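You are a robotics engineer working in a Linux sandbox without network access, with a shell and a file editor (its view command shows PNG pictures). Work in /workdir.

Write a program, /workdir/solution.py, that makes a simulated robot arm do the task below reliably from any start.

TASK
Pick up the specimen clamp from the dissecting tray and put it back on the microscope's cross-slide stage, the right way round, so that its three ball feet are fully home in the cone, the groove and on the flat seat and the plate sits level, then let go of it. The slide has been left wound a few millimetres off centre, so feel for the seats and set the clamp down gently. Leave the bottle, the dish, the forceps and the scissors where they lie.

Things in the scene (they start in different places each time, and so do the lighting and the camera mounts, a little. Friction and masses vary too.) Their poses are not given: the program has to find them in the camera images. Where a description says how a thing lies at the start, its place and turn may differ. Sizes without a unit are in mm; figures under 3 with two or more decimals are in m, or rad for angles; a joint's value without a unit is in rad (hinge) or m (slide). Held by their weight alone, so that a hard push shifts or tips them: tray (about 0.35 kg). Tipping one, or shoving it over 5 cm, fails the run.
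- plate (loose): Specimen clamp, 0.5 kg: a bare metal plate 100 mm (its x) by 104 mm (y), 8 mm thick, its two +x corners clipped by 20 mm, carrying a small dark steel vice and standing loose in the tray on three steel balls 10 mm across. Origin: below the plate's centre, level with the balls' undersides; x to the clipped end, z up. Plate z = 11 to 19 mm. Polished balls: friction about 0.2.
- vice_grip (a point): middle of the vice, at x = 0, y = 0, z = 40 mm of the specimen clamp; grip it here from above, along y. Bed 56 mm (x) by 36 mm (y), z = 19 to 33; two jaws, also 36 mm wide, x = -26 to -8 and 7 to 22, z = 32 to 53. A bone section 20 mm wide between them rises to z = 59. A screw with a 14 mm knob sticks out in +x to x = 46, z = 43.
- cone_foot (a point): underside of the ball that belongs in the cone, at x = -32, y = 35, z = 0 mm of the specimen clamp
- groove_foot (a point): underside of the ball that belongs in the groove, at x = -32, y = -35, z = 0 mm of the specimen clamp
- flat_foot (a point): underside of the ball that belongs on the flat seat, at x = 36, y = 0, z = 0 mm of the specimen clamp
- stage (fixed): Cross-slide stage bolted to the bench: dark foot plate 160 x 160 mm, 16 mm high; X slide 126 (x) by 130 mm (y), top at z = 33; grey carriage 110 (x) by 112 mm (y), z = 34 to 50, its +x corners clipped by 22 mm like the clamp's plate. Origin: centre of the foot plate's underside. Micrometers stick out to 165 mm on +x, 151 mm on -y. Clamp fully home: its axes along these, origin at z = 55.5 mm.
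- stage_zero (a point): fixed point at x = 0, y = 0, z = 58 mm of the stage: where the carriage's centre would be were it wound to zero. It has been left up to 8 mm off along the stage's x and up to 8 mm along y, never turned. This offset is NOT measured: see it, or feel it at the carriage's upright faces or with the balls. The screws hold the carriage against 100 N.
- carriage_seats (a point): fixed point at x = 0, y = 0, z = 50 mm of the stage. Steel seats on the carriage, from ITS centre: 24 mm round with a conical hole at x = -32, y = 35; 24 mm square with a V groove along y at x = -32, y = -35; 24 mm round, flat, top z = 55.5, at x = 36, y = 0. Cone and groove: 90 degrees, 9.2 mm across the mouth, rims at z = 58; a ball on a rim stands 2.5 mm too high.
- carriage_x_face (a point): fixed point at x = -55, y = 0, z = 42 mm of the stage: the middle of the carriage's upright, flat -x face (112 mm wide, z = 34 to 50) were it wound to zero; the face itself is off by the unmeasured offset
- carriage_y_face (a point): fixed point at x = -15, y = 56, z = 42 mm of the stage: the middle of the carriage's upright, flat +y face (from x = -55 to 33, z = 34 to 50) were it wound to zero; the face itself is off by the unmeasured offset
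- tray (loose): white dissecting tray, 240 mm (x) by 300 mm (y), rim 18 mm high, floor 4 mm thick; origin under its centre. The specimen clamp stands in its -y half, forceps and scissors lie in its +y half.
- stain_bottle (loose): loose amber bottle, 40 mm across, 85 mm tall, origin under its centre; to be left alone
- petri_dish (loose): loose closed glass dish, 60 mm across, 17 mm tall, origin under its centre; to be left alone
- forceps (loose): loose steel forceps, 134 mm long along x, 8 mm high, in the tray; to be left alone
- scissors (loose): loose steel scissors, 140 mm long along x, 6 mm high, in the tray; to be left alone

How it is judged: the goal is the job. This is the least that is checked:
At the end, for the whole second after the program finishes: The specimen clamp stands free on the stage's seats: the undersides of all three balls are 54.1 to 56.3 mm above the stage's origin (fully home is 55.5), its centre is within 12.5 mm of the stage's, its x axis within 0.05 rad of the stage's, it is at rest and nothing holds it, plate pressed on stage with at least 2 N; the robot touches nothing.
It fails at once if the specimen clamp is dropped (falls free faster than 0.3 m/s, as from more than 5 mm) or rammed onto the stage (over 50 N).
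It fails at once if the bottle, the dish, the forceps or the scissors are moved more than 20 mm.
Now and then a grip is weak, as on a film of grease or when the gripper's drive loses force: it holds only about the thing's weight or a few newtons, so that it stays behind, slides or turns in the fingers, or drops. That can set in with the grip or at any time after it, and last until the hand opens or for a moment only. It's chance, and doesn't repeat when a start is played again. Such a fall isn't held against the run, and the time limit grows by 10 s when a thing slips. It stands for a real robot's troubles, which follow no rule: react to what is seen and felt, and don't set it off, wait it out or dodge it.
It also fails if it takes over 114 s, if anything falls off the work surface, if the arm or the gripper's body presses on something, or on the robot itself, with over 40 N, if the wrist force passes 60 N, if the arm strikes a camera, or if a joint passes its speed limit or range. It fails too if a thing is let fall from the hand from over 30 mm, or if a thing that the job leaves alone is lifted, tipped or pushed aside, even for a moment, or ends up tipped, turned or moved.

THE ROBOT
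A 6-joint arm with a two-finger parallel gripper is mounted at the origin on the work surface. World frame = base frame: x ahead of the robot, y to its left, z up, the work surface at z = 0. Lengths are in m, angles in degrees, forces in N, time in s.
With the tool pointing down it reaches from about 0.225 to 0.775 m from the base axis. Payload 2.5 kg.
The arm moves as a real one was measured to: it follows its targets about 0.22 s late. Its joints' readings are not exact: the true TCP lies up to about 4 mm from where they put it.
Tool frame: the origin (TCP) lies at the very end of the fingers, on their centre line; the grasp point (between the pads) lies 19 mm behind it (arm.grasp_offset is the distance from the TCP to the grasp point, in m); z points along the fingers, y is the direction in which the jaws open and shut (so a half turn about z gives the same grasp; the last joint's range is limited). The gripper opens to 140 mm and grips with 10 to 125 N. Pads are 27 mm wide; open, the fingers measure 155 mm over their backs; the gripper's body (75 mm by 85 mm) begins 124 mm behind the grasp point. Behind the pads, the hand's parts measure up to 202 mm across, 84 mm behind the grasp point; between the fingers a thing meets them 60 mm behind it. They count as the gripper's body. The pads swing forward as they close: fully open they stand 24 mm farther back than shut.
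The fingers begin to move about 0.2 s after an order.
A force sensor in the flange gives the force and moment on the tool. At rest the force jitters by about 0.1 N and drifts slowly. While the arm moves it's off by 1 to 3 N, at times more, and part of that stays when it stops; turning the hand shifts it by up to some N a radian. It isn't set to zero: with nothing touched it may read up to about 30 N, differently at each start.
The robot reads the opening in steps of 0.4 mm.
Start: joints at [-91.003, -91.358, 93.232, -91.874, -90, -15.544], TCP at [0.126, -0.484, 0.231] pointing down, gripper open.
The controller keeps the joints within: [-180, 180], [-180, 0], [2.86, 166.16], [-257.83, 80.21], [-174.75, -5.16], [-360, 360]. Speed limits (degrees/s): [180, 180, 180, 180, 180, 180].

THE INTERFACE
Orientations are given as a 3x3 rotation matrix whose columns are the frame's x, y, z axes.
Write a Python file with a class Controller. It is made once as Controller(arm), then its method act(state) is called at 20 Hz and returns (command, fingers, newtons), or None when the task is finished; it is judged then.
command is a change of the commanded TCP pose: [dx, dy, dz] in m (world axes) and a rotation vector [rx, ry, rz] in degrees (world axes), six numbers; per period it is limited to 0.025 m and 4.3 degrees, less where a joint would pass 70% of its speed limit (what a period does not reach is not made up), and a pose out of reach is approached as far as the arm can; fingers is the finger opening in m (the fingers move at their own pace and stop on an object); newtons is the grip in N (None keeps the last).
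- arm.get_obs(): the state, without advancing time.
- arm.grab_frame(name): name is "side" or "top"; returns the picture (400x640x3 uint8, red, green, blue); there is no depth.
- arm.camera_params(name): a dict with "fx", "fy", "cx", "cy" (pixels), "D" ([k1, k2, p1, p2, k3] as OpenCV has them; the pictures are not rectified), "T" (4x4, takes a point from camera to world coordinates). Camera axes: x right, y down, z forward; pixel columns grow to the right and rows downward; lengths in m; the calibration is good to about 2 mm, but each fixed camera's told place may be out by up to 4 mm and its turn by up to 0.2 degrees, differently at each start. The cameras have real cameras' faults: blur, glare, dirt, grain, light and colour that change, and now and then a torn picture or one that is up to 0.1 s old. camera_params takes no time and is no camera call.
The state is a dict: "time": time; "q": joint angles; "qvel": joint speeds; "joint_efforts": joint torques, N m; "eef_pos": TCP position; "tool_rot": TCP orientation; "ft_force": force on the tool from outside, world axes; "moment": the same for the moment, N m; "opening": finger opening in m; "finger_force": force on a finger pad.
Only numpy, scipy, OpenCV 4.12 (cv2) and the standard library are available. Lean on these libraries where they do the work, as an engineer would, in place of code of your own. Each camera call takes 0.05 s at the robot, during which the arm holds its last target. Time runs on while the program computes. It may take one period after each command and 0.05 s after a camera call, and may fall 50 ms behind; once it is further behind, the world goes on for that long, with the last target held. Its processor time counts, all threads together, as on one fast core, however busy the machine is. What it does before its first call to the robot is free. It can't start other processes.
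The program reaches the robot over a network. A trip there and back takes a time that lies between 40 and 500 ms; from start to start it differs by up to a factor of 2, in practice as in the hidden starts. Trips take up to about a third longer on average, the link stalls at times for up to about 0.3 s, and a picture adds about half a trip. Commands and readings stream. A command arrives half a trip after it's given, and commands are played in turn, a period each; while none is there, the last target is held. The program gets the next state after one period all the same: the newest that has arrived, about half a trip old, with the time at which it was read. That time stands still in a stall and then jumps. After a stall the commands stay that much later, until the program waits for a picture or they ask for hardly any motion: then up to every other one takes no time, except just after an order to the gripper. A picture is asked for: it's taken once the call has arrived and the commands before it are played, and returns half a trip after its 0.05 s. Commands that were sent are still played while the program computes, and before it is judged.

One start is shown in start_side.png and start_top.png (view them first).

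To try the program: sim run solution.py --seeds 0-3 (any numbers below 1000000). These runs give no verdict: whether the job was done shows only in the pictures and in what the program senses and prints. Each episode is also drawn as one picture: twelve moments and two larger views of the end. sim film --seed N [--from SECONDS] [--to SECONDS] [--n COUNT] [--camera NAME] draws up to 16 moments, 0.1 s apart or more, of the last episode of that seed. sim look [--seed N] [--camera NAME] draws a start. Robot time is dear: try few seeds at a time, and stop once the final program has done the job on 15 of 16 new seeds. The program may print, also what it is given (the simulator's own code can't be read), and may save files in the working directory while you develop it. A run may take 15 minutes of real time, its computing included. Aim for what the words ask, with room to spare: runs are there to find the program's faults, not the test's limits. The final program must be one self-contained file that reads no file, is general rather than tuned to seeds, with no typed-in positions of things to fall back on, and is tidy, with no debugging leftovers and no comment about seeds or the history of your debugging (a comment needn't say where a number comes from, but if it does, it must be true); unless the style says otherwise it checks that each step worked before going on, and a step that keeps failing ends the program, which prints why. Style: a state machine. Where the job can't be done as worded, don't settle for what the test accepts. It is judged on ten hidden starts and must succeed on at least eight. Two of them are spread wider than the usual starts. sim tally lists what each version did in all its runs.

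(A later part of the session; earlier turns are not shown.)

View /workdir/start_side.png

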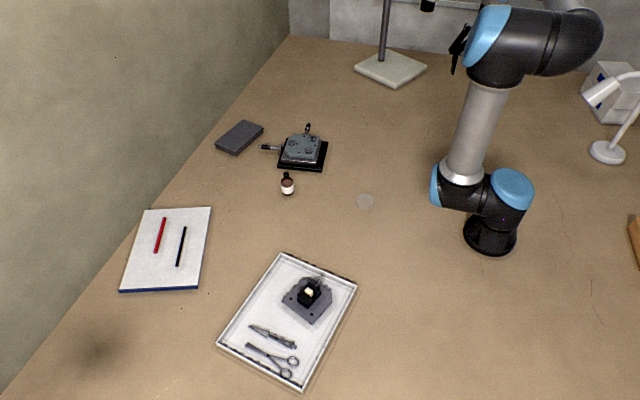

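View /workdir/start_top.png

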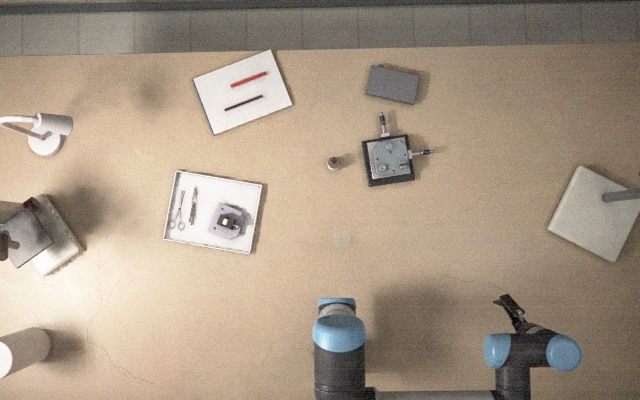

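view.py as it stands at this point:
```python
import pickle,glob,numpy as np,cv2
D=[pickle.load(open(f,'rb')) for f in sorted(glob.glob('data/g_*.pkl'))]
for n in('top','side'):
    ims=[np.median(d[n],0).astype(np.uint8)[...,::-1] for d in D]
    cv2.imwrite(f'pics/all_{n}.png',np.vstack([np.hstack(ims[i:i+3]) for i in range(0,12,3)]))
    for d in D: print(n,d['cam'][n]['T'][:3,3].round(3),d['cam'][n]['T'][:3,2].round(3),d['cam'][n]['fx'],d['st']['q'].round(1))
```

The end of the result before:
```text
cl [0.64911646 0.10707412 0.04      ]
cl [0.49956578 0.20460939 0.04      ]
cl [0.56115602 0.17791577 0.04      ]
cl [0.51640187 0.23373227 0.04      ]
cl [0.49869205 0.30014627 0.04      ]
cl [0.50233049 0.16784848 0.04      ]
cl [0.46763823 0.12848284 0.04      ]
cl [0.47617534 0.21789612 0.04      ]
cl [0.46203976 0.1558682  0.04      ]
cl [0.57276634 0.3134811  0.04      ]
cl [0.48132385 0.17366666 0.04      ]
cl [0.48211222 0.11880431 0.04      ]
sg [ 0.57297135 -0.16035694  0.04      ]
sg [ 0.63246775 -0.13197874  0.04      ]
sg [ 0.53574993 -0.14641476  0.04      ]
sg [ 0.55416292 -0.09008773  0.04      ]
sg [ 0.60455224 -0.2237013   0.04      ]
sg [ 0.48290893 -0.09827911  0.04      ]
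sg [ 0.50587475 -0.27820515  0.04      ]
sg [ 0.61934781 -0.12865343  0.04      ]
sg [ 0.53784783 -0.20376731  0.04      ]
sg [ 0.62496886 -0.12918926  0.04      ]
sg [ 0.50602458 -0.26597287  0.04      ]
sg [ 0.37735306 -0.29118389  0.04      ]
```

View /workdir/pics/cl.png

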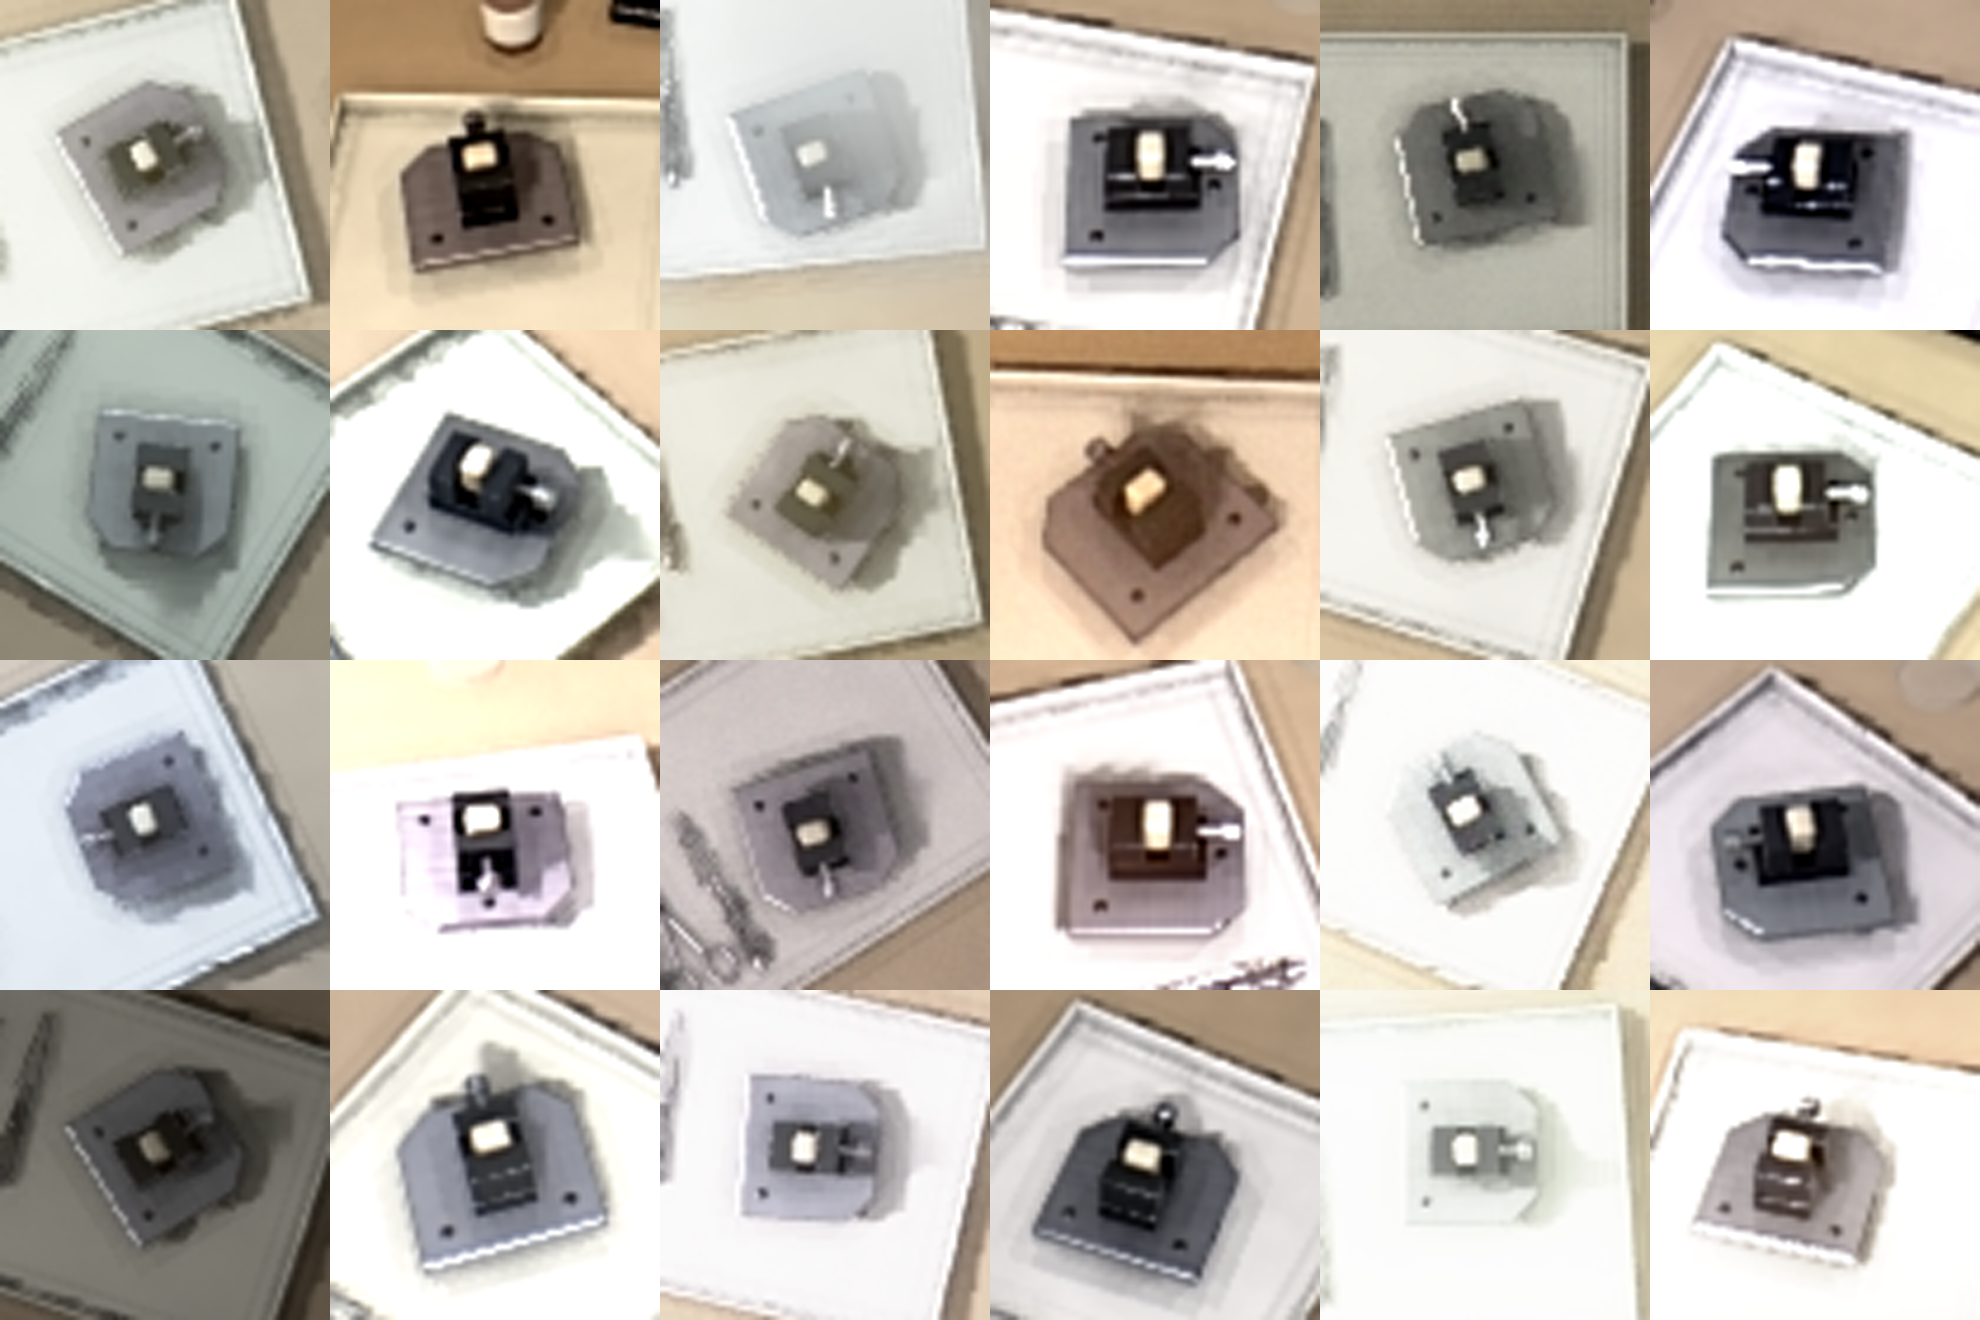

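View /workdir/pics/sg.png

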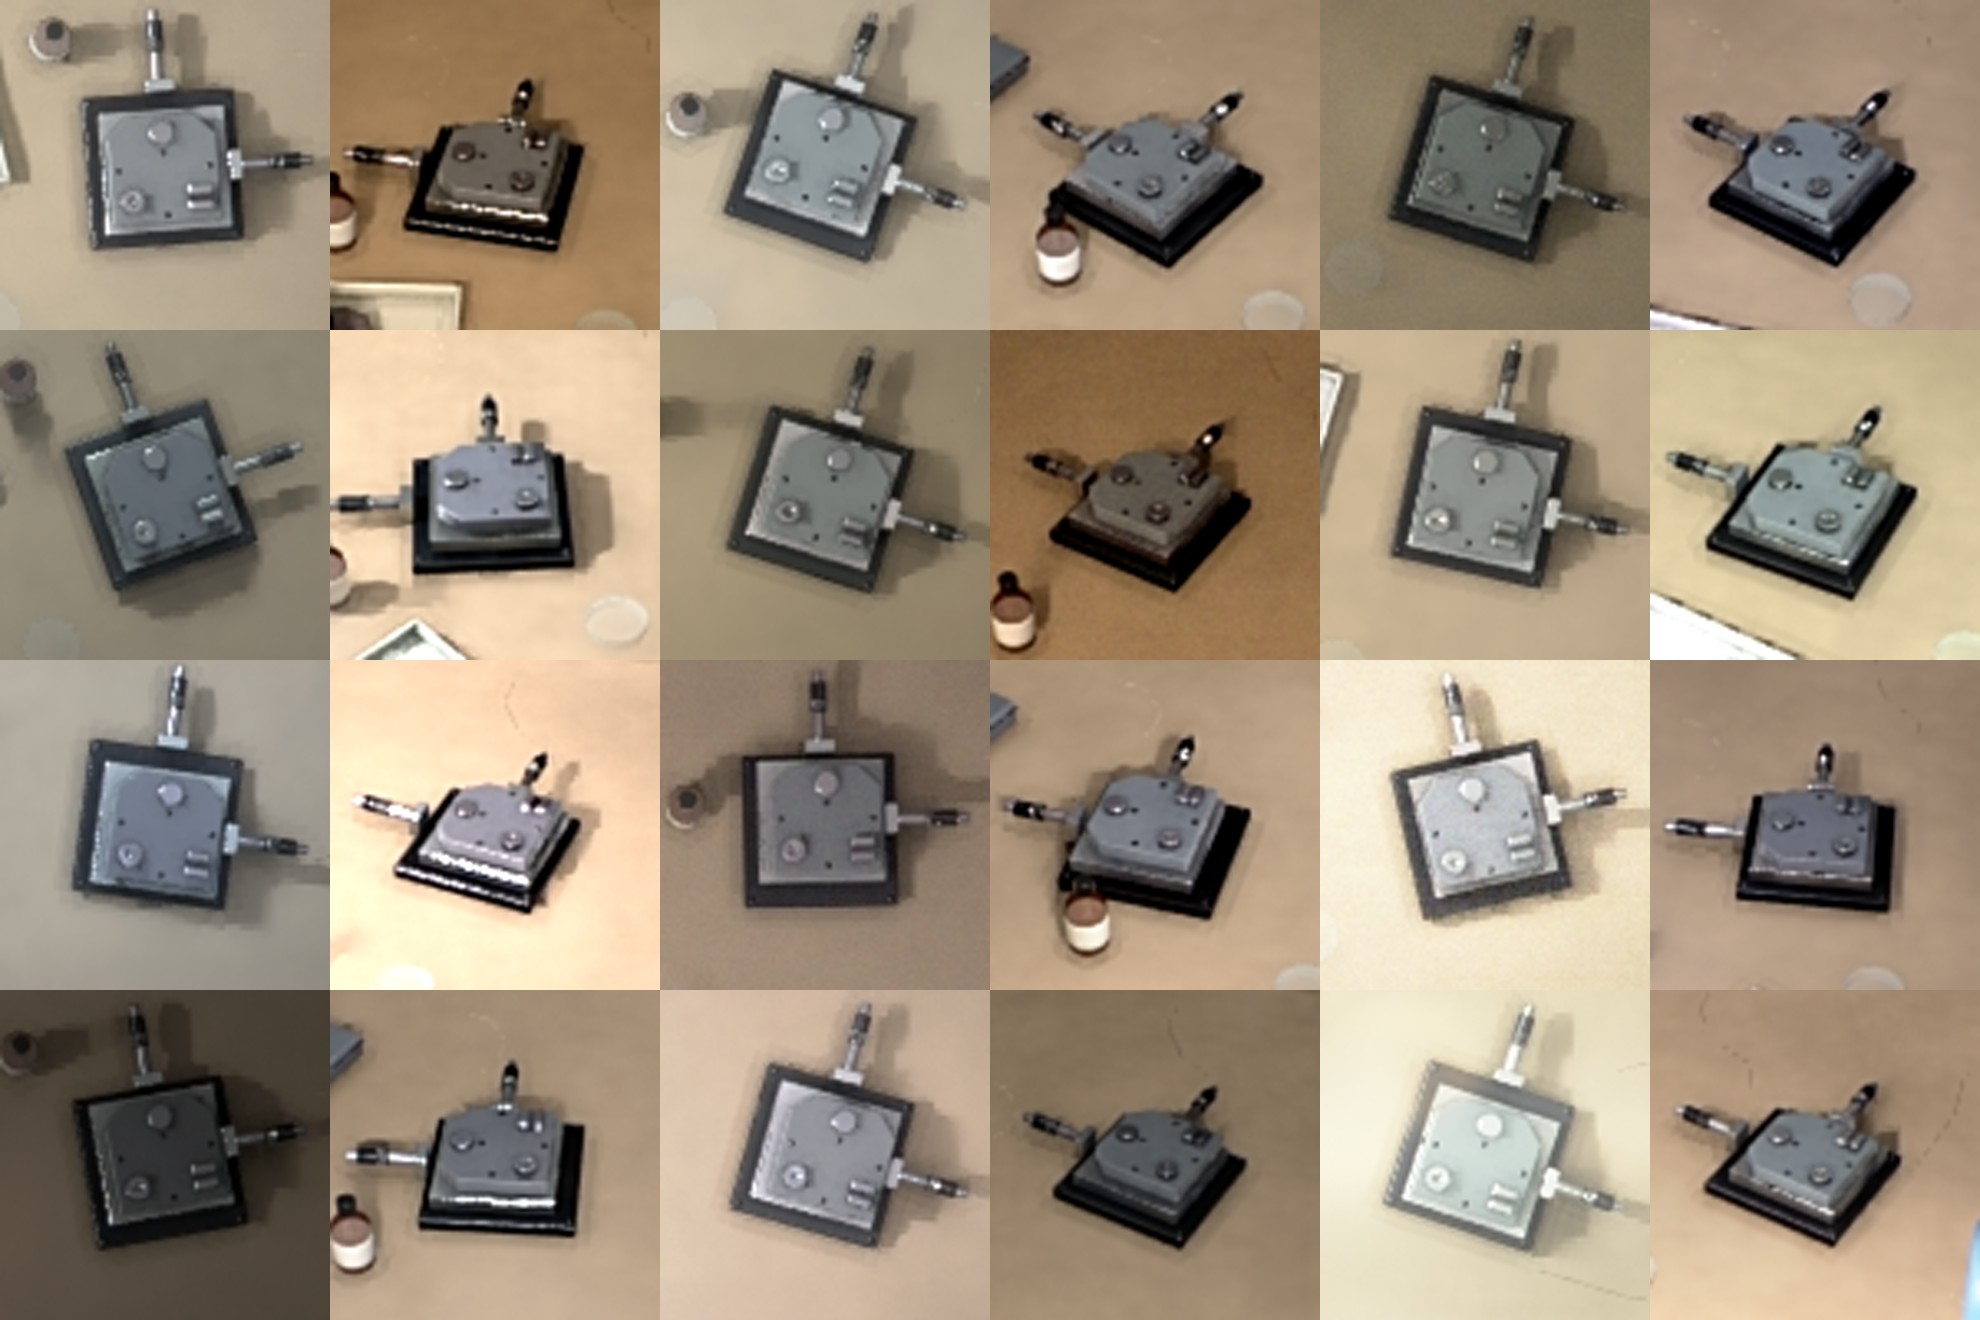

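```bash
cd /workdir; cat > vis.py <<'E'
import cv2
import numpy as np
from scipy.spatial.transform import Rotation

cv2.setNumThreads(1)
MM = 1e-3
TRAY_FLOOR = 4 * MM


def turn_z(angle):
    return Rotation.from_rotvec([0, 0, angle]).as_matrix()


def wrap(angle):
    return (angle + np.pi) % (2 * np.pi) - np.pi


# ---------------------------------------------------------------- shapes (mm)
# A solid is a list of faces; a face is (corners, outward normal, grey, part).
# Faces of one part are given one colour when a picture is fitted.

def prism(outline, z0, z1, grey, side_grey=None, smooth=False):
    """Upright prism over an anticlockwise outline."""
    outline = np.array(outline, float)
    side_grey = 0.8 * grey if side_grey is None else side_grey
    mantle, faces = object(), []
    if z1 > z0:
        for a, b in zip(outline, np.roll(outline, -1, 0)):
            corners = np.array([[*a, z0], [*b, z0], [*b, z1], [*a, z1]])
            normal = np.array([b[1] - a[1], a[0] - b[0], 0])
            faces.append((corners, normal, side_grey, mantle if smooth else object()))
    top = np.column_stack([outline, np.full(len(outline), z1)])
    return faces + [(top, np.array([0, 0, 1.0]), grey, object())]


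def box(x0, x1, y0, y1, z0, z1, grey):
    return prism([(x0, y0), (x1, y0), (x1, y1), (x0, y1)], z0, z1, grey)


def clipped(hx, hy, clip, z0, z1, grey):
    outline = [(-hx, -hy), (hx - clip, -hy), (hx, clip - hy),
               (hx, hy - clip), (hx - clip, hy), (-hx, hy)]
    return prism(outline, z0, z1, grey)


def disc(x, y, radius, z0, z1, grey):
    a = np.arange(12) * np.pi / 6
    outline = np.column_stack([x + radius * np.cos(a), y + radius * np.sin(a)])
    return prism(outline, z0, z1, grey, smooth=True)


def rod(direction, start, end, height, radius, grey):
    """Level cylinder that points away from the origin."""
    axis = np.array([*direction, 0.0])
    frame = np.column_stack([np.cross([0, 0, 1], axis), [0, 0, 1], axis])
    return [(c @ frame.T, frame @ n, g, part)
            for c, n, g, part in disc(0, height, radius, start, end, grey)]


class Model:
    """Solids in layers, painted from the lowest layer up and from far to near."""

    def __init__(self, layers):
        parts, faces = {}, []
        for level, (slides, solids) in enumerate(layers):
            for solid in solids:
                centre = np.vstack([f[0] for f in solid]).mean(0)
                for corners, normal, grey, part in solid:
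                    label = parts.setdefault(part, (len(parts), grey))[0]
                    faces.append((corners, normal, label, level, centre, slides))
        corners, normals, labels, levels, centres, slides = zip(*faces)
        counts = [len(c) for c in corners]
        self.corners = np.vstack(corners) * MM
        self.starts = np.cumsum([0] + counts)
        self.slides = np.repeat(slides, counts, 0)
        self.normals, self.centres = np.array(normals), np.array(centres) * MM
        self.labels, self.levels = labels, levels
        self.greys = np.array([grey for _, grey in parts.values()], np.float32)

    def place(self, pose):
        local = self.corners.copy()
        local[:, :2] += self.slides * pose[SLIDE]
        return local @ rotation_of(pose).T + pose[:3]


# A pose is x, y, z, yaw, roll, pitch and the two offsets of the cross-slide.
X, Y, Z, YAW, ROLL, PITCH, SLIDE_X, SLIDE_Y = range(8)
SLIDE = slice(SLIDE_X, SLIDE_Y + 1)
POSE_STEP = np.array([MM, MM, MM, 0.02, 0.02, 0.02, MM, MM])


def make_pose(x, y, z, yaw):
    return np.array([x, y, z, yaw, 0, 0, 0, 0], float)


def rotation_of(pose):
    return Rotation.from_euler("ZYX", pose[[YAW, PITCH, ROLL]]).as_matrix()


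def ground(radius, grey):
    """The surface around a thing, in sectors so that shadows can be followed."""
    a = np.linspace(0, 2 * np.pi, 17)
    rim = radius * np.column_stack([np.cos(a), np.sin(a)])
    return [prism([(0, 0), p, q], 0, 0, grey) for p, q in zip(rim, rim[1:])]


FEET = [(-32, 35), (-32, -35), (36, 0)]
STILL, WITH_SLIDE, WITH_CARRIAGE = (0, 0), (1, 0), (1, 1)
CLAMP = Model([
    (STILL, ground(92, 0.95)),
    (STILL, [clipped(50, 52, 20, 11, 19, 0.55)]),
    (STILL, [disc(x, y, 3.5, 19.5, 19.5, 0.15) for x, y in FEET]),
    (STILL, [box(-28, 28, -18, 18, 19, 33, 0.15)]),
    (STILL, [box(-26, -8, -18, 18, 33, 53, 0.15), box(7, 22, -18, 18, 33, 53, 0.15),
             box(-8, 7, -10, 10, 33, 53, 0.9),
             rod((1, 0), 22, 38, 43, 3, 0.8), rod((1, 0), 38, 46, 43, 7, 0.8)]),
    (STILL, [box(-8, 7, -10, 10, 53, 59, 1.0)]),
])
STAGE = Model([
    (STILL, ground(180, 0.6)),
    (STILL, [box(-80, 80, -80, 80, 0, 16, 0.1)]),
    (STILL, [box(80, 92, -14, 14, 0, 34, 0.65)]),
    (STILL, [rod((1, 0), 92, 125, 25, 6, 0.65), rod((1, 0), 125, 155, 25, 8.5, 0.15),
             rod((1, 0), 155, 165, 25, 5, 0.5)]),
    (WITH_SLIDE, [rod((0, -1), 77, 111, 42, 6, 0.65), rod((0, -1), 111, 141, 42, 8.5, 0.15),
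                  rod((0, -1), 141, 151, 42, 5, 0.5)]),
    (WITH_SLIDE, [box(-63, 63, -65, 65, 16, 33, 0.55), box(-14, 14, -77, -65, 18, 50, 0.65)]),
    (WITH_CARRIAGE, [clipped(55, 56, 22, 34, 50, 0.5)]),
    (WITH_CARRIAGE, [disc(x, y, 3, 50, 50, 0.1) for x, y in [(18, 0), (0, 45), (0, -45), (-45, 0)]]),
    (WITH_CARRIAGE, [disc(-32, 35, 12, 50, 58, 0.55), disc(36, 0, 12, 50, 55.5, 0.55),
                     box(-44, -20, -47, -23, 50, 58, 0.55)]),
    (WITH_CARRIAGE, [disc(-32, 35, 4.6, 58, 58, 0.4), box(-36.6, -27.4, -47, -23, 58, 58, 0.4)]),
])


# --------------------------------------------------------------------- vision

class View:
    """One camera's picture with its calibration."""
    BLANK = 255

    def __init__(self, params, frames):
        self.K = np.array([[params["fx"], 0, params["cx"]],
                           [0, params["fy"], params["cy"]], [0, 0, 1]])
        self.D = np.array(params["D"], float)
        T = np.array(params["T"])
        self.R, self.eye = T[:3, :3], T[:3, 3]
        self.colour = np.median(frames, axis=0).astype(np.float32)
        self.grey = self.colour.mean(2)

    def project(self, points):
        local = (np.reshape(points, (-1, 3)) - self.eye) @ self.R
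        return cv2.projectPoints(local, np.zeros(3), np.zeros(3), self.K, self.D)[0][:, 0]

    def window(self, model, pose):
        """Corner and size of the part of the picture that holds the model."""
        uv = self.project(model.place(pose))
        corner = np.floor(uv.min(0)).astype(int)
        return corner, np.ceil(uv.max(0)).astype(int) + 1 - corner

    @staticmethod
    def crop(image, corner, size):
        return cv2.getRectSubPix(image, tuple(map(int, size)), tuple(corner + (size - 1) / 2))

    def paint(self, model, pose, corner, size, fine):
        """Picture of the model's part labels, `fine` times finer than the camera's."""
        points, R = model.place(pose), rotation_of(pose)
        uv = (self.project(points) - corner + 0.5) * fine - 0.5
        uv = np.round(uv * 16).astype(np.int32)
        facing = np.sum((model.normals @ R.T) * (self.eye - points[model.starts[:-1]]), 1) > 0
        distance = np.linalg.norm((model.centres @ R.T + pose[:3] - self.eye)[:, :2], axis=1)
        labels = np.full(size[::-1] * fine, self.BLANK, np.uint8)
        for i in np.lexsort((-distance, model.levels)):
            if facing[i]:
                cv2.fillConvexPoly(labels, uv[model.starts[i]:model.starts[i + 1]],
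                                   model.labels[i], shift=4)
        return labels

    @staticmethod
    def shade(labels, greys, size):
        table = np.full(256, greys[0], np.float32)
        table[:len(greys)] = greys
        return cv2.resize(cv2.LUT(labels, table), tuple(map(int, size)), interpolation=cv2.INTER_AREA)

    def on_plane(self, uv, z):
        ray = self.R @ [*cv2.undistortPoints(np.array([[uv]], float), self.K, self.D)[0, 0], 1]
        return self.eye + ray * (z - self.eye[2]) / ray[2]

    def match(self, model, pose, reach):
        """Correlation with the model for every shift of up to `reach` pixels."""
        corner, size = self.window(model, pose)
        template = self.shade(self.paint(model, pose, corner, size, 3), model.greys, size)
        patch = self.crop(self.grey, corner - reach, size + 2 * reach)
        return cv2.matchTemplate(band_pass(np.log(patch + 20), 5), band_pass(np.log(template + 0.1), 5),
                                 cv2.TM_CCOEFF_NORMED)

    def shifted(self, pose, pixels):
        moved = pose.copy()
        moved[:3] = self.on_plane(self.project(pose[:3])[0] + pixels, pose[Z])
        return moved

    def linearise(self, model, pose, free, hidden=()):
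        """Weighted residuals of the picture against the model, their Jacobian, and the share explained."""
        fine = 6
        corner, size = self.window(model, pose)
        labels = self.paint(model, pose, corner, size, fine)
        usable = self.shade(labels, np.arange(256) == self.BLANK, size) == 0
        usable = usable.astype(np.uint8)
        for solid in hidden:
            hull = cv2.convexHull(np.round(self.project(solid) - corner).astype(np.int32))
            cv2.fillConvexPoly(usable, hull, 0)
        weight = usable.astype(np.float32)
        usable = usable > 0
        spread = cv2.GaussianBlur(weight, (0, 0), 2)[usable]

        def detail(image, blur):
            image = cv2.GaussianBlur(image, (0, 0), blur)
            return image[usable] - cv2.GaussianBlur(image * weight, (0, 0), 2)[usable] / spread

        seen = detail(self.crop(self.grey, corner, size), 0.6)
        shown = np.flatnonzero(np.bincount(labels.ravel())[:self.BLANK])
        basis = np.column_stack([detail(self.shade(labels, np.arange(256) == k, size), 0.75) for k in shown])
        nominal = basis @ model.greys[shown]
        prior = model.greys[shown] * max(nominal @ seen / (nominal @ nominal), 0)
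        trust = np.ones(len(seen), np.float32)
        for _ in range(3):
            weighted = basis.T * trust
            normal = weighted @ basis + 0.02 * np.eye(len(shown))
            greys = prior + np.linalg.solve(normal, weighted @ (seen - basis @ prior))
            residual = seen - basis @ greys
            scale = residual.std() + 1e-6
            trust = (1 / (1 + (residual / (2 * scale)) ** 2)).astype(np.float32)
        table = np.full(256, np.nan, np.float32)
        table[shown] = greys
        base = cv2.LUT(labels, table)
        columns = []
        for k in free:
            step = POSE_STEP * (np.arange(8) == k)
            ahead, behind = (self.paint(model, pose + s, corner, size, fine) for s in (step, -step))
            change = np.nan_to_num(cv2.LUT(ahead, table) - cv2.LUT(behind, table))
            change[(ahead < 16) & (behind < 16)] = 0
            columns.append(detail(cv2.resize(change, tuple(map(int, size)), interpolation=cv2.INTER_AREA), 0.75) / 2)
        jacobian = np.column_stack(columns)
        jacobian = jacobian - basis @ np.linalg.solve(normal, weighted @ jacobian)
        gain = np.sqrt(trust) / scale
        return residual * gain, jacobian * gain[:, None], 1 - residual.var() / (seen.var() + 1e-6)


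def band_pass(image, wide):
    return cv2.GaussianBlur(image, (0, 0), 0.8) - cv2.GaussianBlur(image, (0, 0), wide)


def refine(view, model, pose, free, hidden=()):
    pose = pose.copy()
    for it in range(12):
        r, J, q = view.linearise(model, pose, free, hidden)
        step = np.clip(np.linalg.lstsq(J, r, rcond=None)[0], -2, 2)
        pose[free] += step * POSE_STEP[free]
        if np.abs(step).max() < 0.05:
            break
    return pose, q, it


def search(views, model, z, count=4):
    top = views[0]
    yaws = np.radians(np.arange(0, 360, 10))
    centre = np.array(top.grey.shape[::-1]) // 2
    middle = top.on_plane(centre, z)
    score = np.max([top.match(model, make_pose(*middle, a), centre) for a in yaws], 0)
    found = []
    while len(found) < count:
        _, best, _, uv = cv2.minMaxLoc(score)
        cv2.circle(score, uv, 12, -1, -1)
        place = top.on_plane(uv, z)
        if not 0.2 < np.hypot(*place[:2]) < 0.85:
            continue
        trials = []
        for a in yaws:
            pose = make_pose(*place, a)
            peaks = [cv2.minMaxLoc(v.match(model, pose, 7)) for v in views]
            trials.append((np.mean([p[1] for p in peaks]), [v.shifted(pose, np.array(p[3]) - 7) for v, p in zip(views, peaks)],[p[1] for p in peaks]))
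        b=max(trials, key=lambda t: t[0])
        found.append(b+(max(t[0] for t in trials if abs(wrap(t[1][0][3]-b[1][0][3]))>.8),))
    return sorted(found, key=lambda t: -t[0])
E
cat > t1.py <<'E'
import pickle,glob,time
from vis import *
np.set_printoptions(precision=2,suppress=True,linewidth=200)
D=[pickle.load(open(f,'rb')) for f in sorted(glob.glob('data/g_*.pkl'))]
U=np.array([1e3]*3+[57.3]*3+[1e3]*2)
out={}
for nm,M,z,free in(('c',CLAMP,.004,[0,1,3]),('s',STAGE,0,[0,1,3,6,7])):
  for i,d in enumerate(D):
    V=[View(d['cam'][n],d[n][:3]) for n in('top','side')]
    t=time.process_time();f=search(V,M,z);t1=time.process_time()
    R=[refine(v,M,p,free) for v,p in zip(V,f[0][1])]
    print(nm,i,np.array([x[0] for x in f[:2]]),np.array(f[0][2]),'%.2f'%f[0][3],(R[0][0]*U)[free],((R[1][0]-R[0][0])*U)[free],np.array([r[1:] for r in R]).ravel(),'%.1f %.1f'%(t1-t,time.process_time()-t1))
    out[nm,i]=[r[0] for r in R]
pickle.dump(out,open('fit.pkl','wb'))
T=[]
for nm,z,h,sl in(('c',.019,.08,(0,0)),('c',.053,.08,(0,0)),('s',.05,.08,(1,1)),('s',.03,.18,(0,0))):
  for k,n in enumerate(('top','side')):
    A=0
    for i,d in enumerate(D):
        v=View(d['cam'][n],d[n]);p=out[nm,i][k]
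        g=np.linspace(-h,h,481);xx,yy=np.meshgrid(g,-g)
        P=np.stack([xx+p[6]*sl[0],yy+p[7]*sl[1],xx*0+z],-1).reshape(-1,3)@rotation_of(p).T+p[:3]
        uv=v.project(P).reshape(481,481,2).astype(np.float32)
        im=cv2.remap(v.grey,uv,None,cv2.INTER_CUBIC);A=A+(im-im.mean())/im.std()
    T.append(cv2.normalize(A,None,0,255,cv2.NORM_MINMAX))
cv2.imwrite('pics/avg.png',np.vstack([np.hstack(T[0::2]),np.hstack(T[1::2])]).astype(np.uint8))
E
OPENBLAS_NUM_THREADS=1 python3 t1.py
```

View /workdir/pics/avg.png

```text
c 0 [0.74 0.31] [0.62 0.85] 0.62 [651.28 119.21 299.6 ] [-0.5   2.98  1.3 ] [ 0.62 11.    0.77  3.  ] 0.5 0.1
c 1 [0.66 0.32] [0.53 0.79] 0.62 [503.52 208.74 195.82] [-5.18 -1.91  1.71] [ 0.47 10.    0.53 11.  ] 0.4 0.2
c 2 [0.78 0.38] [0.75 0.81] 0.72 [560.73 184.82  14.02] [-1.07  5.21 -1.85] [0.53 4.   0.57 4.  ] 0.4 0.1
c 3 [0.59 0.35] [0.5  0.67] 0.55 [523.62 235.   173.21] [ 1.56 -6.79 -0.14] [0.57 6.   0.66 3.  ] 0.4 0.1
c 4 [0.66 0.37] [0.56 0.77] 0.60 [497.44 304.43 326.95] [1.83 2.57 0.37] [ 0.52 10.    0.62  4.  ] 0.5 0.1
c 5 [0.74 0.41] [0.69 0.79] 0.69 [509.46 176.11 196.53] [1.41 2.98 0.75] [0.65 3.   0.73 5.  ] 0.4 0.1
c 6 [0.72 0.39] [0.65 0.78] 0.65 [468.77 142.02 110.54] [ 1.34 -0.11  0.32] [0.55 4.   0.78 8.  ] 0.4 0.1
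c 7 [0.71 0.33] [0.66 0.77] 0.65 [467.05 222.19 196.5 ] [2.75 4.93 0.69] [0.54 5.   0.46 5.  ] 0.4 0.1
c 8 [0.68 0.41] [0.62 0.75] 0.65 [470.46 167.82  26.06] [-5.23  6.49  0.09] [0.7  7.   0.69 6.  ] 0.4 0.1
c 9 [0.69 0.37] [0.62 0.75] 0.63 [574.59 316.74 302.27] [-2.66 -0.69  0.9 ] [0.51 6.   0.57 7.  ] 0.4 0.1
c 10 [0.76 0.43] [0.73 0.79] 0.70 [484.01 183.83 267.09] [-2.09  5.81  0.76] [0.67 6.   0.67 5.  ] 0.4 0.1
c 11 [0.74 0.42] [0.71 0.77] 0.68 [482.68 129.52 270.88] [8.61 0.01 0.12] [0.74 8.   0.7  4.  ] 0.4 0.1
s 0 [0.62 0.45] [0.62 0.62] 0.56 [ 569.48 -163.47    5.21   -2.63    4.95] [-0.38 -5.19  0.55  0.87 -1.36] [ 0.64 10.    0.35 11.  ] 0.6 0.6
s 1 [0.81 0.42] [0.83 0.79] 0.64 [ 633.77 -132.13  340.54    5.06    7.14] [-4.99 -0.78 -0.14 -4.31  3.21] [ 0.78  8.    0.4  11.  ] 0.6 0.5
s 2 [0.77 0.46] [0.76 0.78] 0.64 [ 531.82 -148.59  343.73    2.22    4.2 ] [ 1.14  2.82 -0.24 -2.35  0.85] [0.76 7.   0.62 9.  ] 0.6 0.5
s 3 [0.76 0.51] [0.77 0.75] 0.66 [554.69 -90.15  18.05  -0.35  -1.16] [ 3.81 -9.79  0.11 -1.53  3.49] [0.65 5.   0.54 5.  ] 0.7 0.3
s 4 [0.75 0.32] [0.78 0.72] 0.63 [ 601.74 -224.53  342.87    2.24   -2.27] [ 6.05  2.85  0.42 -3.05  1.01] [ 0.79  9.    0.48 11.  ] 0.7 0.6
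s 5 [0.82 0.48] [0.83 0.81] 0.69 [480.34 -98.83 349.16  -3.35   7.19] [-0.47  1.39 -0.08  2.25  2.81] [ 0.73 10.    0.62 11.  ] 0.7 0.7
s 6 [0.74 0.48] [0.82 0.66] 0.65 [ 506.23 -276.71  351.22   -6.73   -2.38] [-0.36 -9.05  0.36  2.05  5.72] [ 0.75 11.    0.46 11.  ] 0.7 0.6
s 7 [0.77 0.29] [0.76 0.78] 0.64 [ 614.47 -127.3     1.6     8.26   -4.24] [ 2.8   0.63 -0.18 -0.42  2.42] [ 0.79 11.    0.45  8.  ] 0.7 0.6
s 8 [0.84 0.54] [0.85 0.84] 0.74 [ 532.94 -205.53   11.02    4.4     7.94] [ -3.82   7.31   0.28   0.38 -10.43] [ 0.78  7.    0.54 11.  ] 0.7 0.5
s 9 [0.76 0.51] [0.79 0.73] 0.65 [ 618.01 -129.82   11.58    7.09   -3.08] [-1.41 -5.54 -0.07 -0.45 -3.67] [ 0.69 10.    0.39 10.  ] 0.7 0.6
s 10 [0.73 0.52] [0.74 0.73] 0.67 [ 504.42 -269.47  345.73    0.36   -5.99] [-3.03  4.79  0.08  1.59  0.31] [ 0.78  7.    0.68 11.  ] 0.7 0.5
s 11 [0.78 0.49] [0.79 0.77] 0.68 [ 374.21 -292.75  341.36   -5.62    8.1 ] [ 6.17 -1.5  -0.01  2.64  3.54] [ 0.77 10.    0.64 11.  ] 0.7 0.6
```

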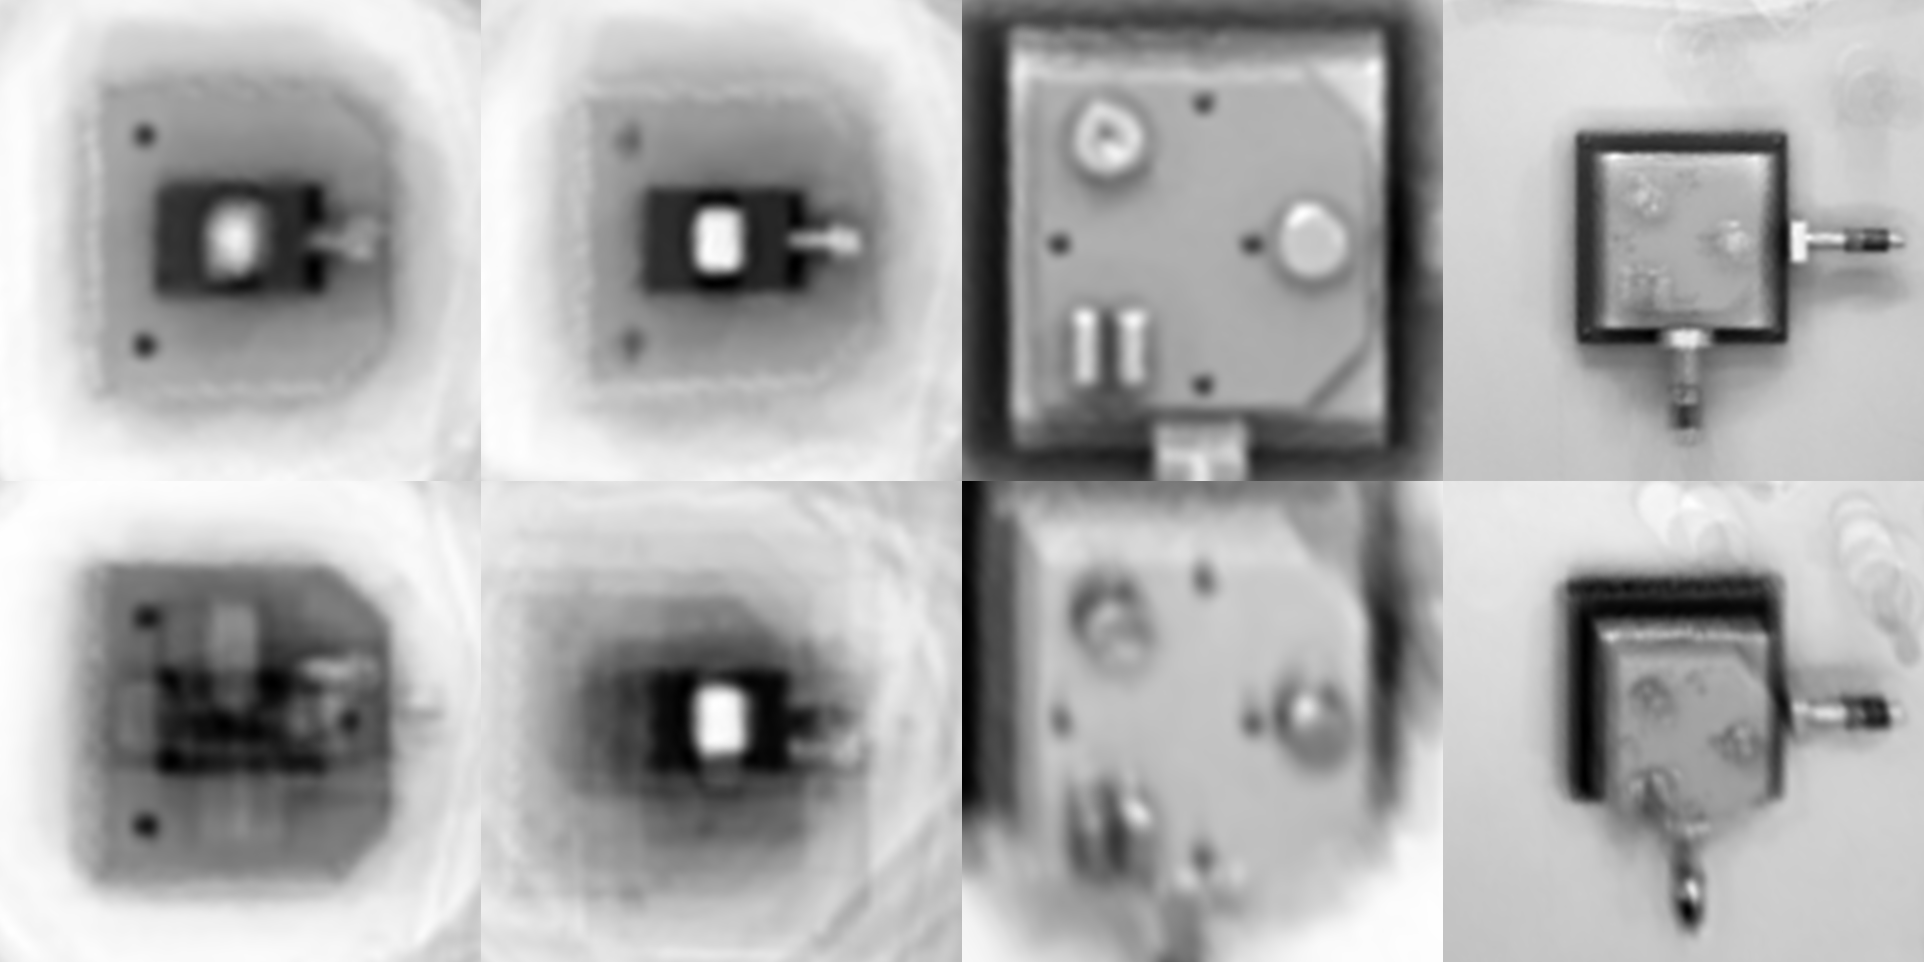

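```bash
cd /workdir; python3 - <<'E'
s=open('vis.py').read()
s=s.replace("for x, y in [(18, 0), (0, 45), (0, -45), (-45, 0)]]","for x, y in CARRIAGE_SCREWS]").replace("STILL, WITH_SLIDE, WITH","CARRIAGE_SCREWS = [(16.5, 0), (0, 47), (0, -47), (-48, 0)]\nSTILL, WITH_SLIDE, WITH")
s=s.replace("box(80, 92, -14, 14,","box(81, 93, -15, 15,").replace("92, 125, 25","93, 122, 25").replace("125, 155, 25","122, 154, 25").replace("155, 165","154, 165").replace("77, 111,","78, 108,").replace("111, 141","108, 140").replace("141, 151","140, 151").replace("box(-14, 14, -77, -65","box(-15, 15, -78, -66")
s+='''

def screw_map(view, pose, screws, height, reach):
    """How dark the picture is at the screw heads, for shifts along the pose's own x and y."""
    grey = np.log(view.grey + 20)
    dark = cv2.GaussianBlur(cv2.morphologyEx(grey, cv2.MORPH_BLACKHAT, np.ones((4, 4))[:3,:3]), (0, 0), 0.7)
    dark = cv2.GaussianBlur(np.maximum(cv2.medianBlur(grey, 5) - grey, 0), (0, 0), 0.7)
    ticks = np.arange(-reach, reach + 0.1, 0.2)
    shifts = np.stack(np.meshgrid(ticks, ticks), -1) * MM
    total = 0
    for screw in screws:
        local = np.dstack([shifts + np.array(screw) * MM, np.full(shifts.shape[:2], height * MM)])
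        uv = view.project(local @ rotation_of(pose).T + pose[:3]).reshape(shifts.shape)
        total = total + np.sqrt(np.maximum(cv2.remap(dark, uv.astype(np.float32), None, cv2.INTER_LANCZOS4), 0))
    return shifts.reshape(-1, 2), total.ravel() / len(screws)
'''
open('vis.py','w').write(s)
E
cat > t2.py <<'E'
import pickle,glob,time
from vis import *
np.set_printoptions(precision=2,suppress=True,linewidth=200)
D=[pickle.load(open(f,'rb')) for f in sorted(glob.glob('data/g_*.pkl'))]
out=pickle.load(open('fit.pkl','rb'))
for nm,S,h,r in(('s',CARRIAGE_SCREWS,50,11),('c',FEET[:2],19.5,4)):
  for i,d in enumerate(D):
    o=[]
    for k,n in enumerate(('top','side')):
        v=View(d['cam'][n],d[n][:3]);p=out[nm,i][k]
        s,t=screw_map(v,p,S,h,r);b=s[t.argmax()]
        o+=[p[6:]*1e3,b*1e3,np.array([t.max(),t[np.linalg.norm(s-b,axis=1)>.004].max()])]
    print(nm,i,*o)
E
export OPENBLAS_NUM_THREADS=1; python3 t1.py | grep ^s; python3 t2.py
cat > exp_body.py <<'E'

import pickle
class Controller:
    def __init__(s, arm):
        s.arm=arm; s.st=arm.get_obs(); s.pos=s.st['eef_pos'].copy(); s.R=s.st['tool_rot'].copy()
        s.open=.14; s.N=80; s.g=s.run(); s.log=[]; s.pics={}; s.tag=''
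        s.cam={n:arm.camera_params(n) for n in('top','side')}
    def act(s,st):
        s.st=st; s.log.append(dict(st,cmd=s.pos.copy(),tag=s.tag))
        r=next(s.g,None)
        if r is None:
            f='data/e_%d.pkl'%(abs(s.cam['top']['T'][0,3])*1e6); print(f)
            pickle.dump(dict(log=s.log,pics=s.pics,cam=s.cam,info=s.info),open(f,'wb'))
        return r
    def send(s,p=None,R=None):
        p=s.pos if p is None else p; R=s.R if R is None else R
        c=np.r_[p-s.pos,Rotation.from_matrix(R@s.R.T).as_rotvec(degrees=True)]
        s.pos,s.R=np.array(p),R
        return c,s.open,s.N
    def wait(s,t):
        for _ in range(int(t*20)): yield s.send()
    def move(s,p,R=None,v=.25):
        p0,R0=s.pos,s.R; R=R0 if R is None else R
        w=Rotation.from_matrix(R@R0.T).as_rotvec()
        n=int(20*max(1.5*np.linalg.norm(p-p0)/v,1.5*np.linalg.norm(w)/1.2,.4))
        for i in range(1,n+1):
            u=i/n;u=u*u*(3-2*u)
            yield s.send(p0+(p-p0)*u,Rotation.from_rotvec(w*u).as_matrix()@R0)
    def look(s,k,n=1):
        fr={c:[s.arm.grab_frame(c) for _ in range(n)] for c in s.cam}
        s.pics[k]=(fr,s.arm.get_obs())
        return [View(s.cam[c],fr[c]) for c in s.cam]
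    def F(s,n=3): return np.mean([l['ft_force'] for l in s.log[-n:]],0)
    def run(s):
        V=s.look('start',2)
        c=[refine(v,CLAMP,p,[0,1,3])[0] for v,p in zip(V,search(V,CLAMP,.004)[0][1])]
        g=[refine(v,STAGE,p,[0,1,3,6,7])[0] for v,p in zip(V,search(V,STAGE,0)[0][1])]
        s.info=dict(c=c,g=g)
        C=np.mean(c,0);G=np.mean(g,0)
        y0=np.arctan2(s.R[1,0],s.R[0,0]); flip=np.pi*(abs(wrap(C[3]-y0-1.5))>np.pi/2)
        tool=lambda a: turn_z(a+flip)@np.diag([1,-1,-1])
        s.open=.07;s.tag='go'
        yield from s.move(np.r_[C[:2],.12],tool(C[3]))
        s.tag='down'
        yield from s.move(np.r_[C[:2],.031],v=.08); yield from s.wait(1.5)
        s.tag='close';s.open=0
        yield from s.wait(2.5)
        s.tag='lift'
        yield from s.move(s.pos+[0,0,.01],v=.02); yield from s.wait(1.5)
        s.tag='carry'
        yield from s.move(s.pos+[0,0,.10],v=.1)
        home=G[:3]+turn_z(G[3])@[G[6],G[7],.0555+.027]
        yield from s.move(np.r_[home[:2],s.pos[2]],tool(G[3])); yield from s.wait(1)
        s.look('high',2);s.tag='lower'
        yield from s.move(home+[0,0,.010],v=.06); yield from s.wait(1)
        V=s.look('low',2)
        hid=[np.array([[x,y,z] for x in(-.017,.017) for y in(-.035,.035) for z in(-.002,.2)])@turn_z(G[3]).T+s.pos]
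        p=make_pose(*(s.pos-[0,0,.027]),G[3]);p[:2]+=g[1][:2]-G[:2]
        p,q,it=refine(V[1],CLAMP,p,[0,1],hid)
        d=(g[1][:3]+turn_z(G[3])@[*g[1][6:],0]-p[:3])*[1,1,0];print('corr',d,q,it)
        yield from s.move(s.pos+d-[0,0,.003]);yield from s.wait(1)
        f0=s.F(8);s.tag='touch'
        while s.F()[2]-f0[2]<3 and s.pos[2]>home[2]-.008: yield s.send(s.pos-[0,0,.00004])
        s.tag='hold';yield from s.wait(2)
        for ax in (0,1):
            e=turn_z(G[3])[:,ax]*.00025
            for k in(1,1,-1,-1,-1,-1,1,1):
                s.tag='w%d%+d'%(ax,k)
                yield s.send(s.pos+k*e);yield from s.wait(1)
        s.tag='open';s.open=.06
        yield from s.wait(2);s.tag='away'
        yield from s.move(s.pos+[0,0,.12],v=.15)
        yield from s.move(np.array([.25,-.45,.23]));yield from s.wait(.5)
        s.look('end',2)
E
cat vis.py exp_body.py > exp.py; sim run exp.py --seeds 0-1
```

```text
s 0 [0.62 0.45] [0.62 0.62] 0.56 [ 569.37 -163.63    5.18   -2.57    4.18] [-0.28 -4.83  0.62  0.82 -0.86] [ 0.65  6.    0.35 11.  ] 0.6 0.5
s 1 [0.81 0.47] [0.83 0.79] 0.64 [ 633.07 -131.83  340.49    5.99    6.74] [-4.39 -1.09 -0.15 -4.75  3.75] [ 0.78 11.    0.38 11.  ] 0.7 0.6
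s 2 [0.77 0.5 ] [0.76 0.78] 0.63 [ 531.72 -148.6   343.7     2.34    3.81] [ 0.79  2.96 -0.09 -1.42  1.26] [ 0.77 10.    0.61 11.  ] 0.7 0.6
s 3 [0.76 0.29] [0.77 0.75] 0.65 [554.44 -90.29  18.01  -0.2   -1.24] [ 4.12 -9.69  0.18 -1.64  3.62] [0.66 7.   0.54 4.  ] 0.7 0.4
s 4 [0.75 0.32] [0.78 0.72] 0.62 [ 601.11 -224.3   342.82    2.94   -3.14] [ 6.46  2.55  0.47 -3.37  2.22] [ 0.79  8.    0.47 11.  ] 0.7 0.5
s 5 [0.82 0.48] [0.83 0.81] 0.69 [480.45 -98.82 349.14  -3.49   6.67] [-0.58  1.3  -0.06  2.47  3.09] [ 0.73 10.    0.62 11.  ] 0.7 0.7
s 6 [0.74 0.49] [0.82 0.66] 0.64 [ 505.94 -276.67  351.18   -6.45   -3.15] [ 0.02 -9.16  0.39  1.67  6.72] [ 0.74 11.    0.47  8.  ] 0.7 0.6
s 7 [0.77 0.29] [0.76 0.78] 0.63 [ 614.14 -127.35    1.56    8.67   -4.41] [ 2.82  0.6  -0.1  -0.56  1.19] [ 0.79 11.    0.45 10.  ] 0.7 0.7
s 8 [0.85 0.54] [0.85 0.84] 0.74 [ 532.95 -205.54   10.99    4.42    7.49] [ -3.5    7.38   0.38  -0.04 -10.37] [0.78 9.   0.56 7.  ] 0.7 0.5
s 9 [0.76 0.51] [0.78 0.74] 0.65 [ 617.91 -129.81   11.55    7.15   -2.83] [-1.27 -5.55 -0.03 -0.54 -3.89] [ 0.69 11.    0.39 11.  ] 0.7 0.7
s 10 [0.73 0.52] [0.74 0.73] 0.65 [ 504.32 -269.26  345.69    0.46   -6.28] [-2.81  4.44  0.23  1.59  0.75] [ 0.78  9.    0.69 11.  ] 0.7 0.6
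s 11 [0.78 0.49] [0.79 0.77] 0.67 [ 374.56 -292.94  341.34   -5.97    7.66] [ 5.92 -1.38  0.05  2.89  4.65] [ 0.77 11.    0.64 11.  ] 0.7 0.7
s 0 [-2.57  4.18] [-2.2  3.4] [0.51 0.36] [-1.75  3.32] [-2.   8.4] [0.65 0.53]
s 1 [5.99 6.74] [6.8 6. ] [0.58 0.4 ] [ 1.23 10.49] [2.6 9.2] [0.58 0.48]
s 2 [2.34 3.81] [2.6 3.4] [0.56 0.39] [0.91 5.07] [1.6 5.4] [0.59 0.48]
s 3 [-0.2  -1.24] [-1.  -2.4] [0.45 0.32] [-1.84  2.38] [-3. -0.] [0.43 0.35]
s 4 [ 2.94 -3.14] [ 3.4 -3.4] [0.56 0.39] [-0.43 -0.91] [-0.2  0.6] [0.57 0.48]
s 5 [-3.49  6.67] [-2.8  5.4] [0.53 0.37] [-1.02  9.76] [-0.8  7.4] [0.59 0.46]
s 6 [-6.45 -3.15] [-6. -4.] [0.49 0.34] [-4.78  3.57] [-5.   5.4] [0.45 0.39]
s 7 [ 8.67 -4.41] [ 8.8 -4.8] [0.52 0.36] [ 8.11 -3.22] [ 7.6 -2.6] [0.63 0.51]
s 8 [4.42 7.49] [4.4 5.2] [0.51 0.38] [ 4.38 -2.88] [4.4 9. ] [0.52 0.44]
s 9 [ 7.15 -2.83] [ 7.4 -2.4] [0.5  0.35] [ 6.62 -6.73] [ 6.8 -0.8] [0.58 0.47]
s 10 [ 0.46 -6.28] [ 1.2 -7.8] [0.48 0.35] [ 2.05 -5.53] [ 3.  -4.6] [0.47 0.4 ]
s 11 [-5.97  7.66] [-5.4  6. ] [0.45 0.33] [-3.08 12.31] [-3.   8.2] [0.48 0.4 ]
c 0 [0. 0.] [ 1.  -0.8] [0.52 0.38] [0. 0.] [ 1.4 -0.4] [0.87 0.66]
c 1 [0. 0.] [-0.8 -1.4] [0.23 0.18] [0. 0.] [-0.6 -3.2] [0.71 0.56]
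c 2 [0. 0.] [0. 0.] [0.58 0.42] [0. 0.] [ 1.4 -1.8] [0.79 0.56]
c 3 [0. 0.] [ 0.2 -0.2] [0.54 0.4 ] [0. 0.] [0.8 1.4] [0.59 0.52]
c 4 [0. 0.] [ 0.6 -0.2] [0.53 0.39] [0. 0.] [0.2 0.2] [0.68 0.45]
c 5 [0. 0.] [-0.4  0.2] [0.58 0.43] [0. 0.] [-0.8  0.4] [0.55 0.4 ]
c 6 [0. 0.] [-0.2  0. ] [0.54 0.39] [0. 0.] [0.  0.6] [0.83 0.62]
c 7 [0. 0.] [-1.4  0. ] [0.65 0.47] [0. 0.] [-1.   0.6] [0.69 0.46]
c 8 [0. 0.] [-0.4 -0.4] [0.57 0.4 ] [0. 0.] [-1.  -0.6] [0.72 0.54]
c 9 [0. 0.] [0.8 0.2] [0.57 0.41] [0. 0.] [ 3. -1.] [0.76 0.52]
c 10 [0. 0.] [0.2 0.4] [0.59 0.43] [0. 0.] [1.6 0.6] [0.65 0.48]
c 11 [0. 0.] [0.4 0.4] [0.49 0.35] [0. 0.] [1.2 0.4] [0.61 0.44]
seed 0: ran (69.98 s, 2.59 s of it while the program computed)
  peaks (forces smoothed over 0.04 s; joint_speed as a share of its limit): {'wrist_N': 8.36, 'joint_speed': 0.47}
  printed:
    corr [-0.00358989 -0.00119289 -0.        ] 0.19044380444712272 6
    data/e_394247.pkl
seed 1: ran (69.79 s, 2.19 s of it while the program computed)
  peaks (forces smoothed over 0.04 s; joint_speed as a share of its limit): {'wrist_N': 8.41, 'joint_speed': 0.3}
  printed:
    corr [ 0.00319808 -0.00184773 -0.        ] 0.3511852338851852 7
    data/e_379214.pkl
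seed 0 drawn, picture: /workdir/pics/film_14_0.png
seed 1 drawn, picture: /workdir/pics/film_14_1.png
2 run
```

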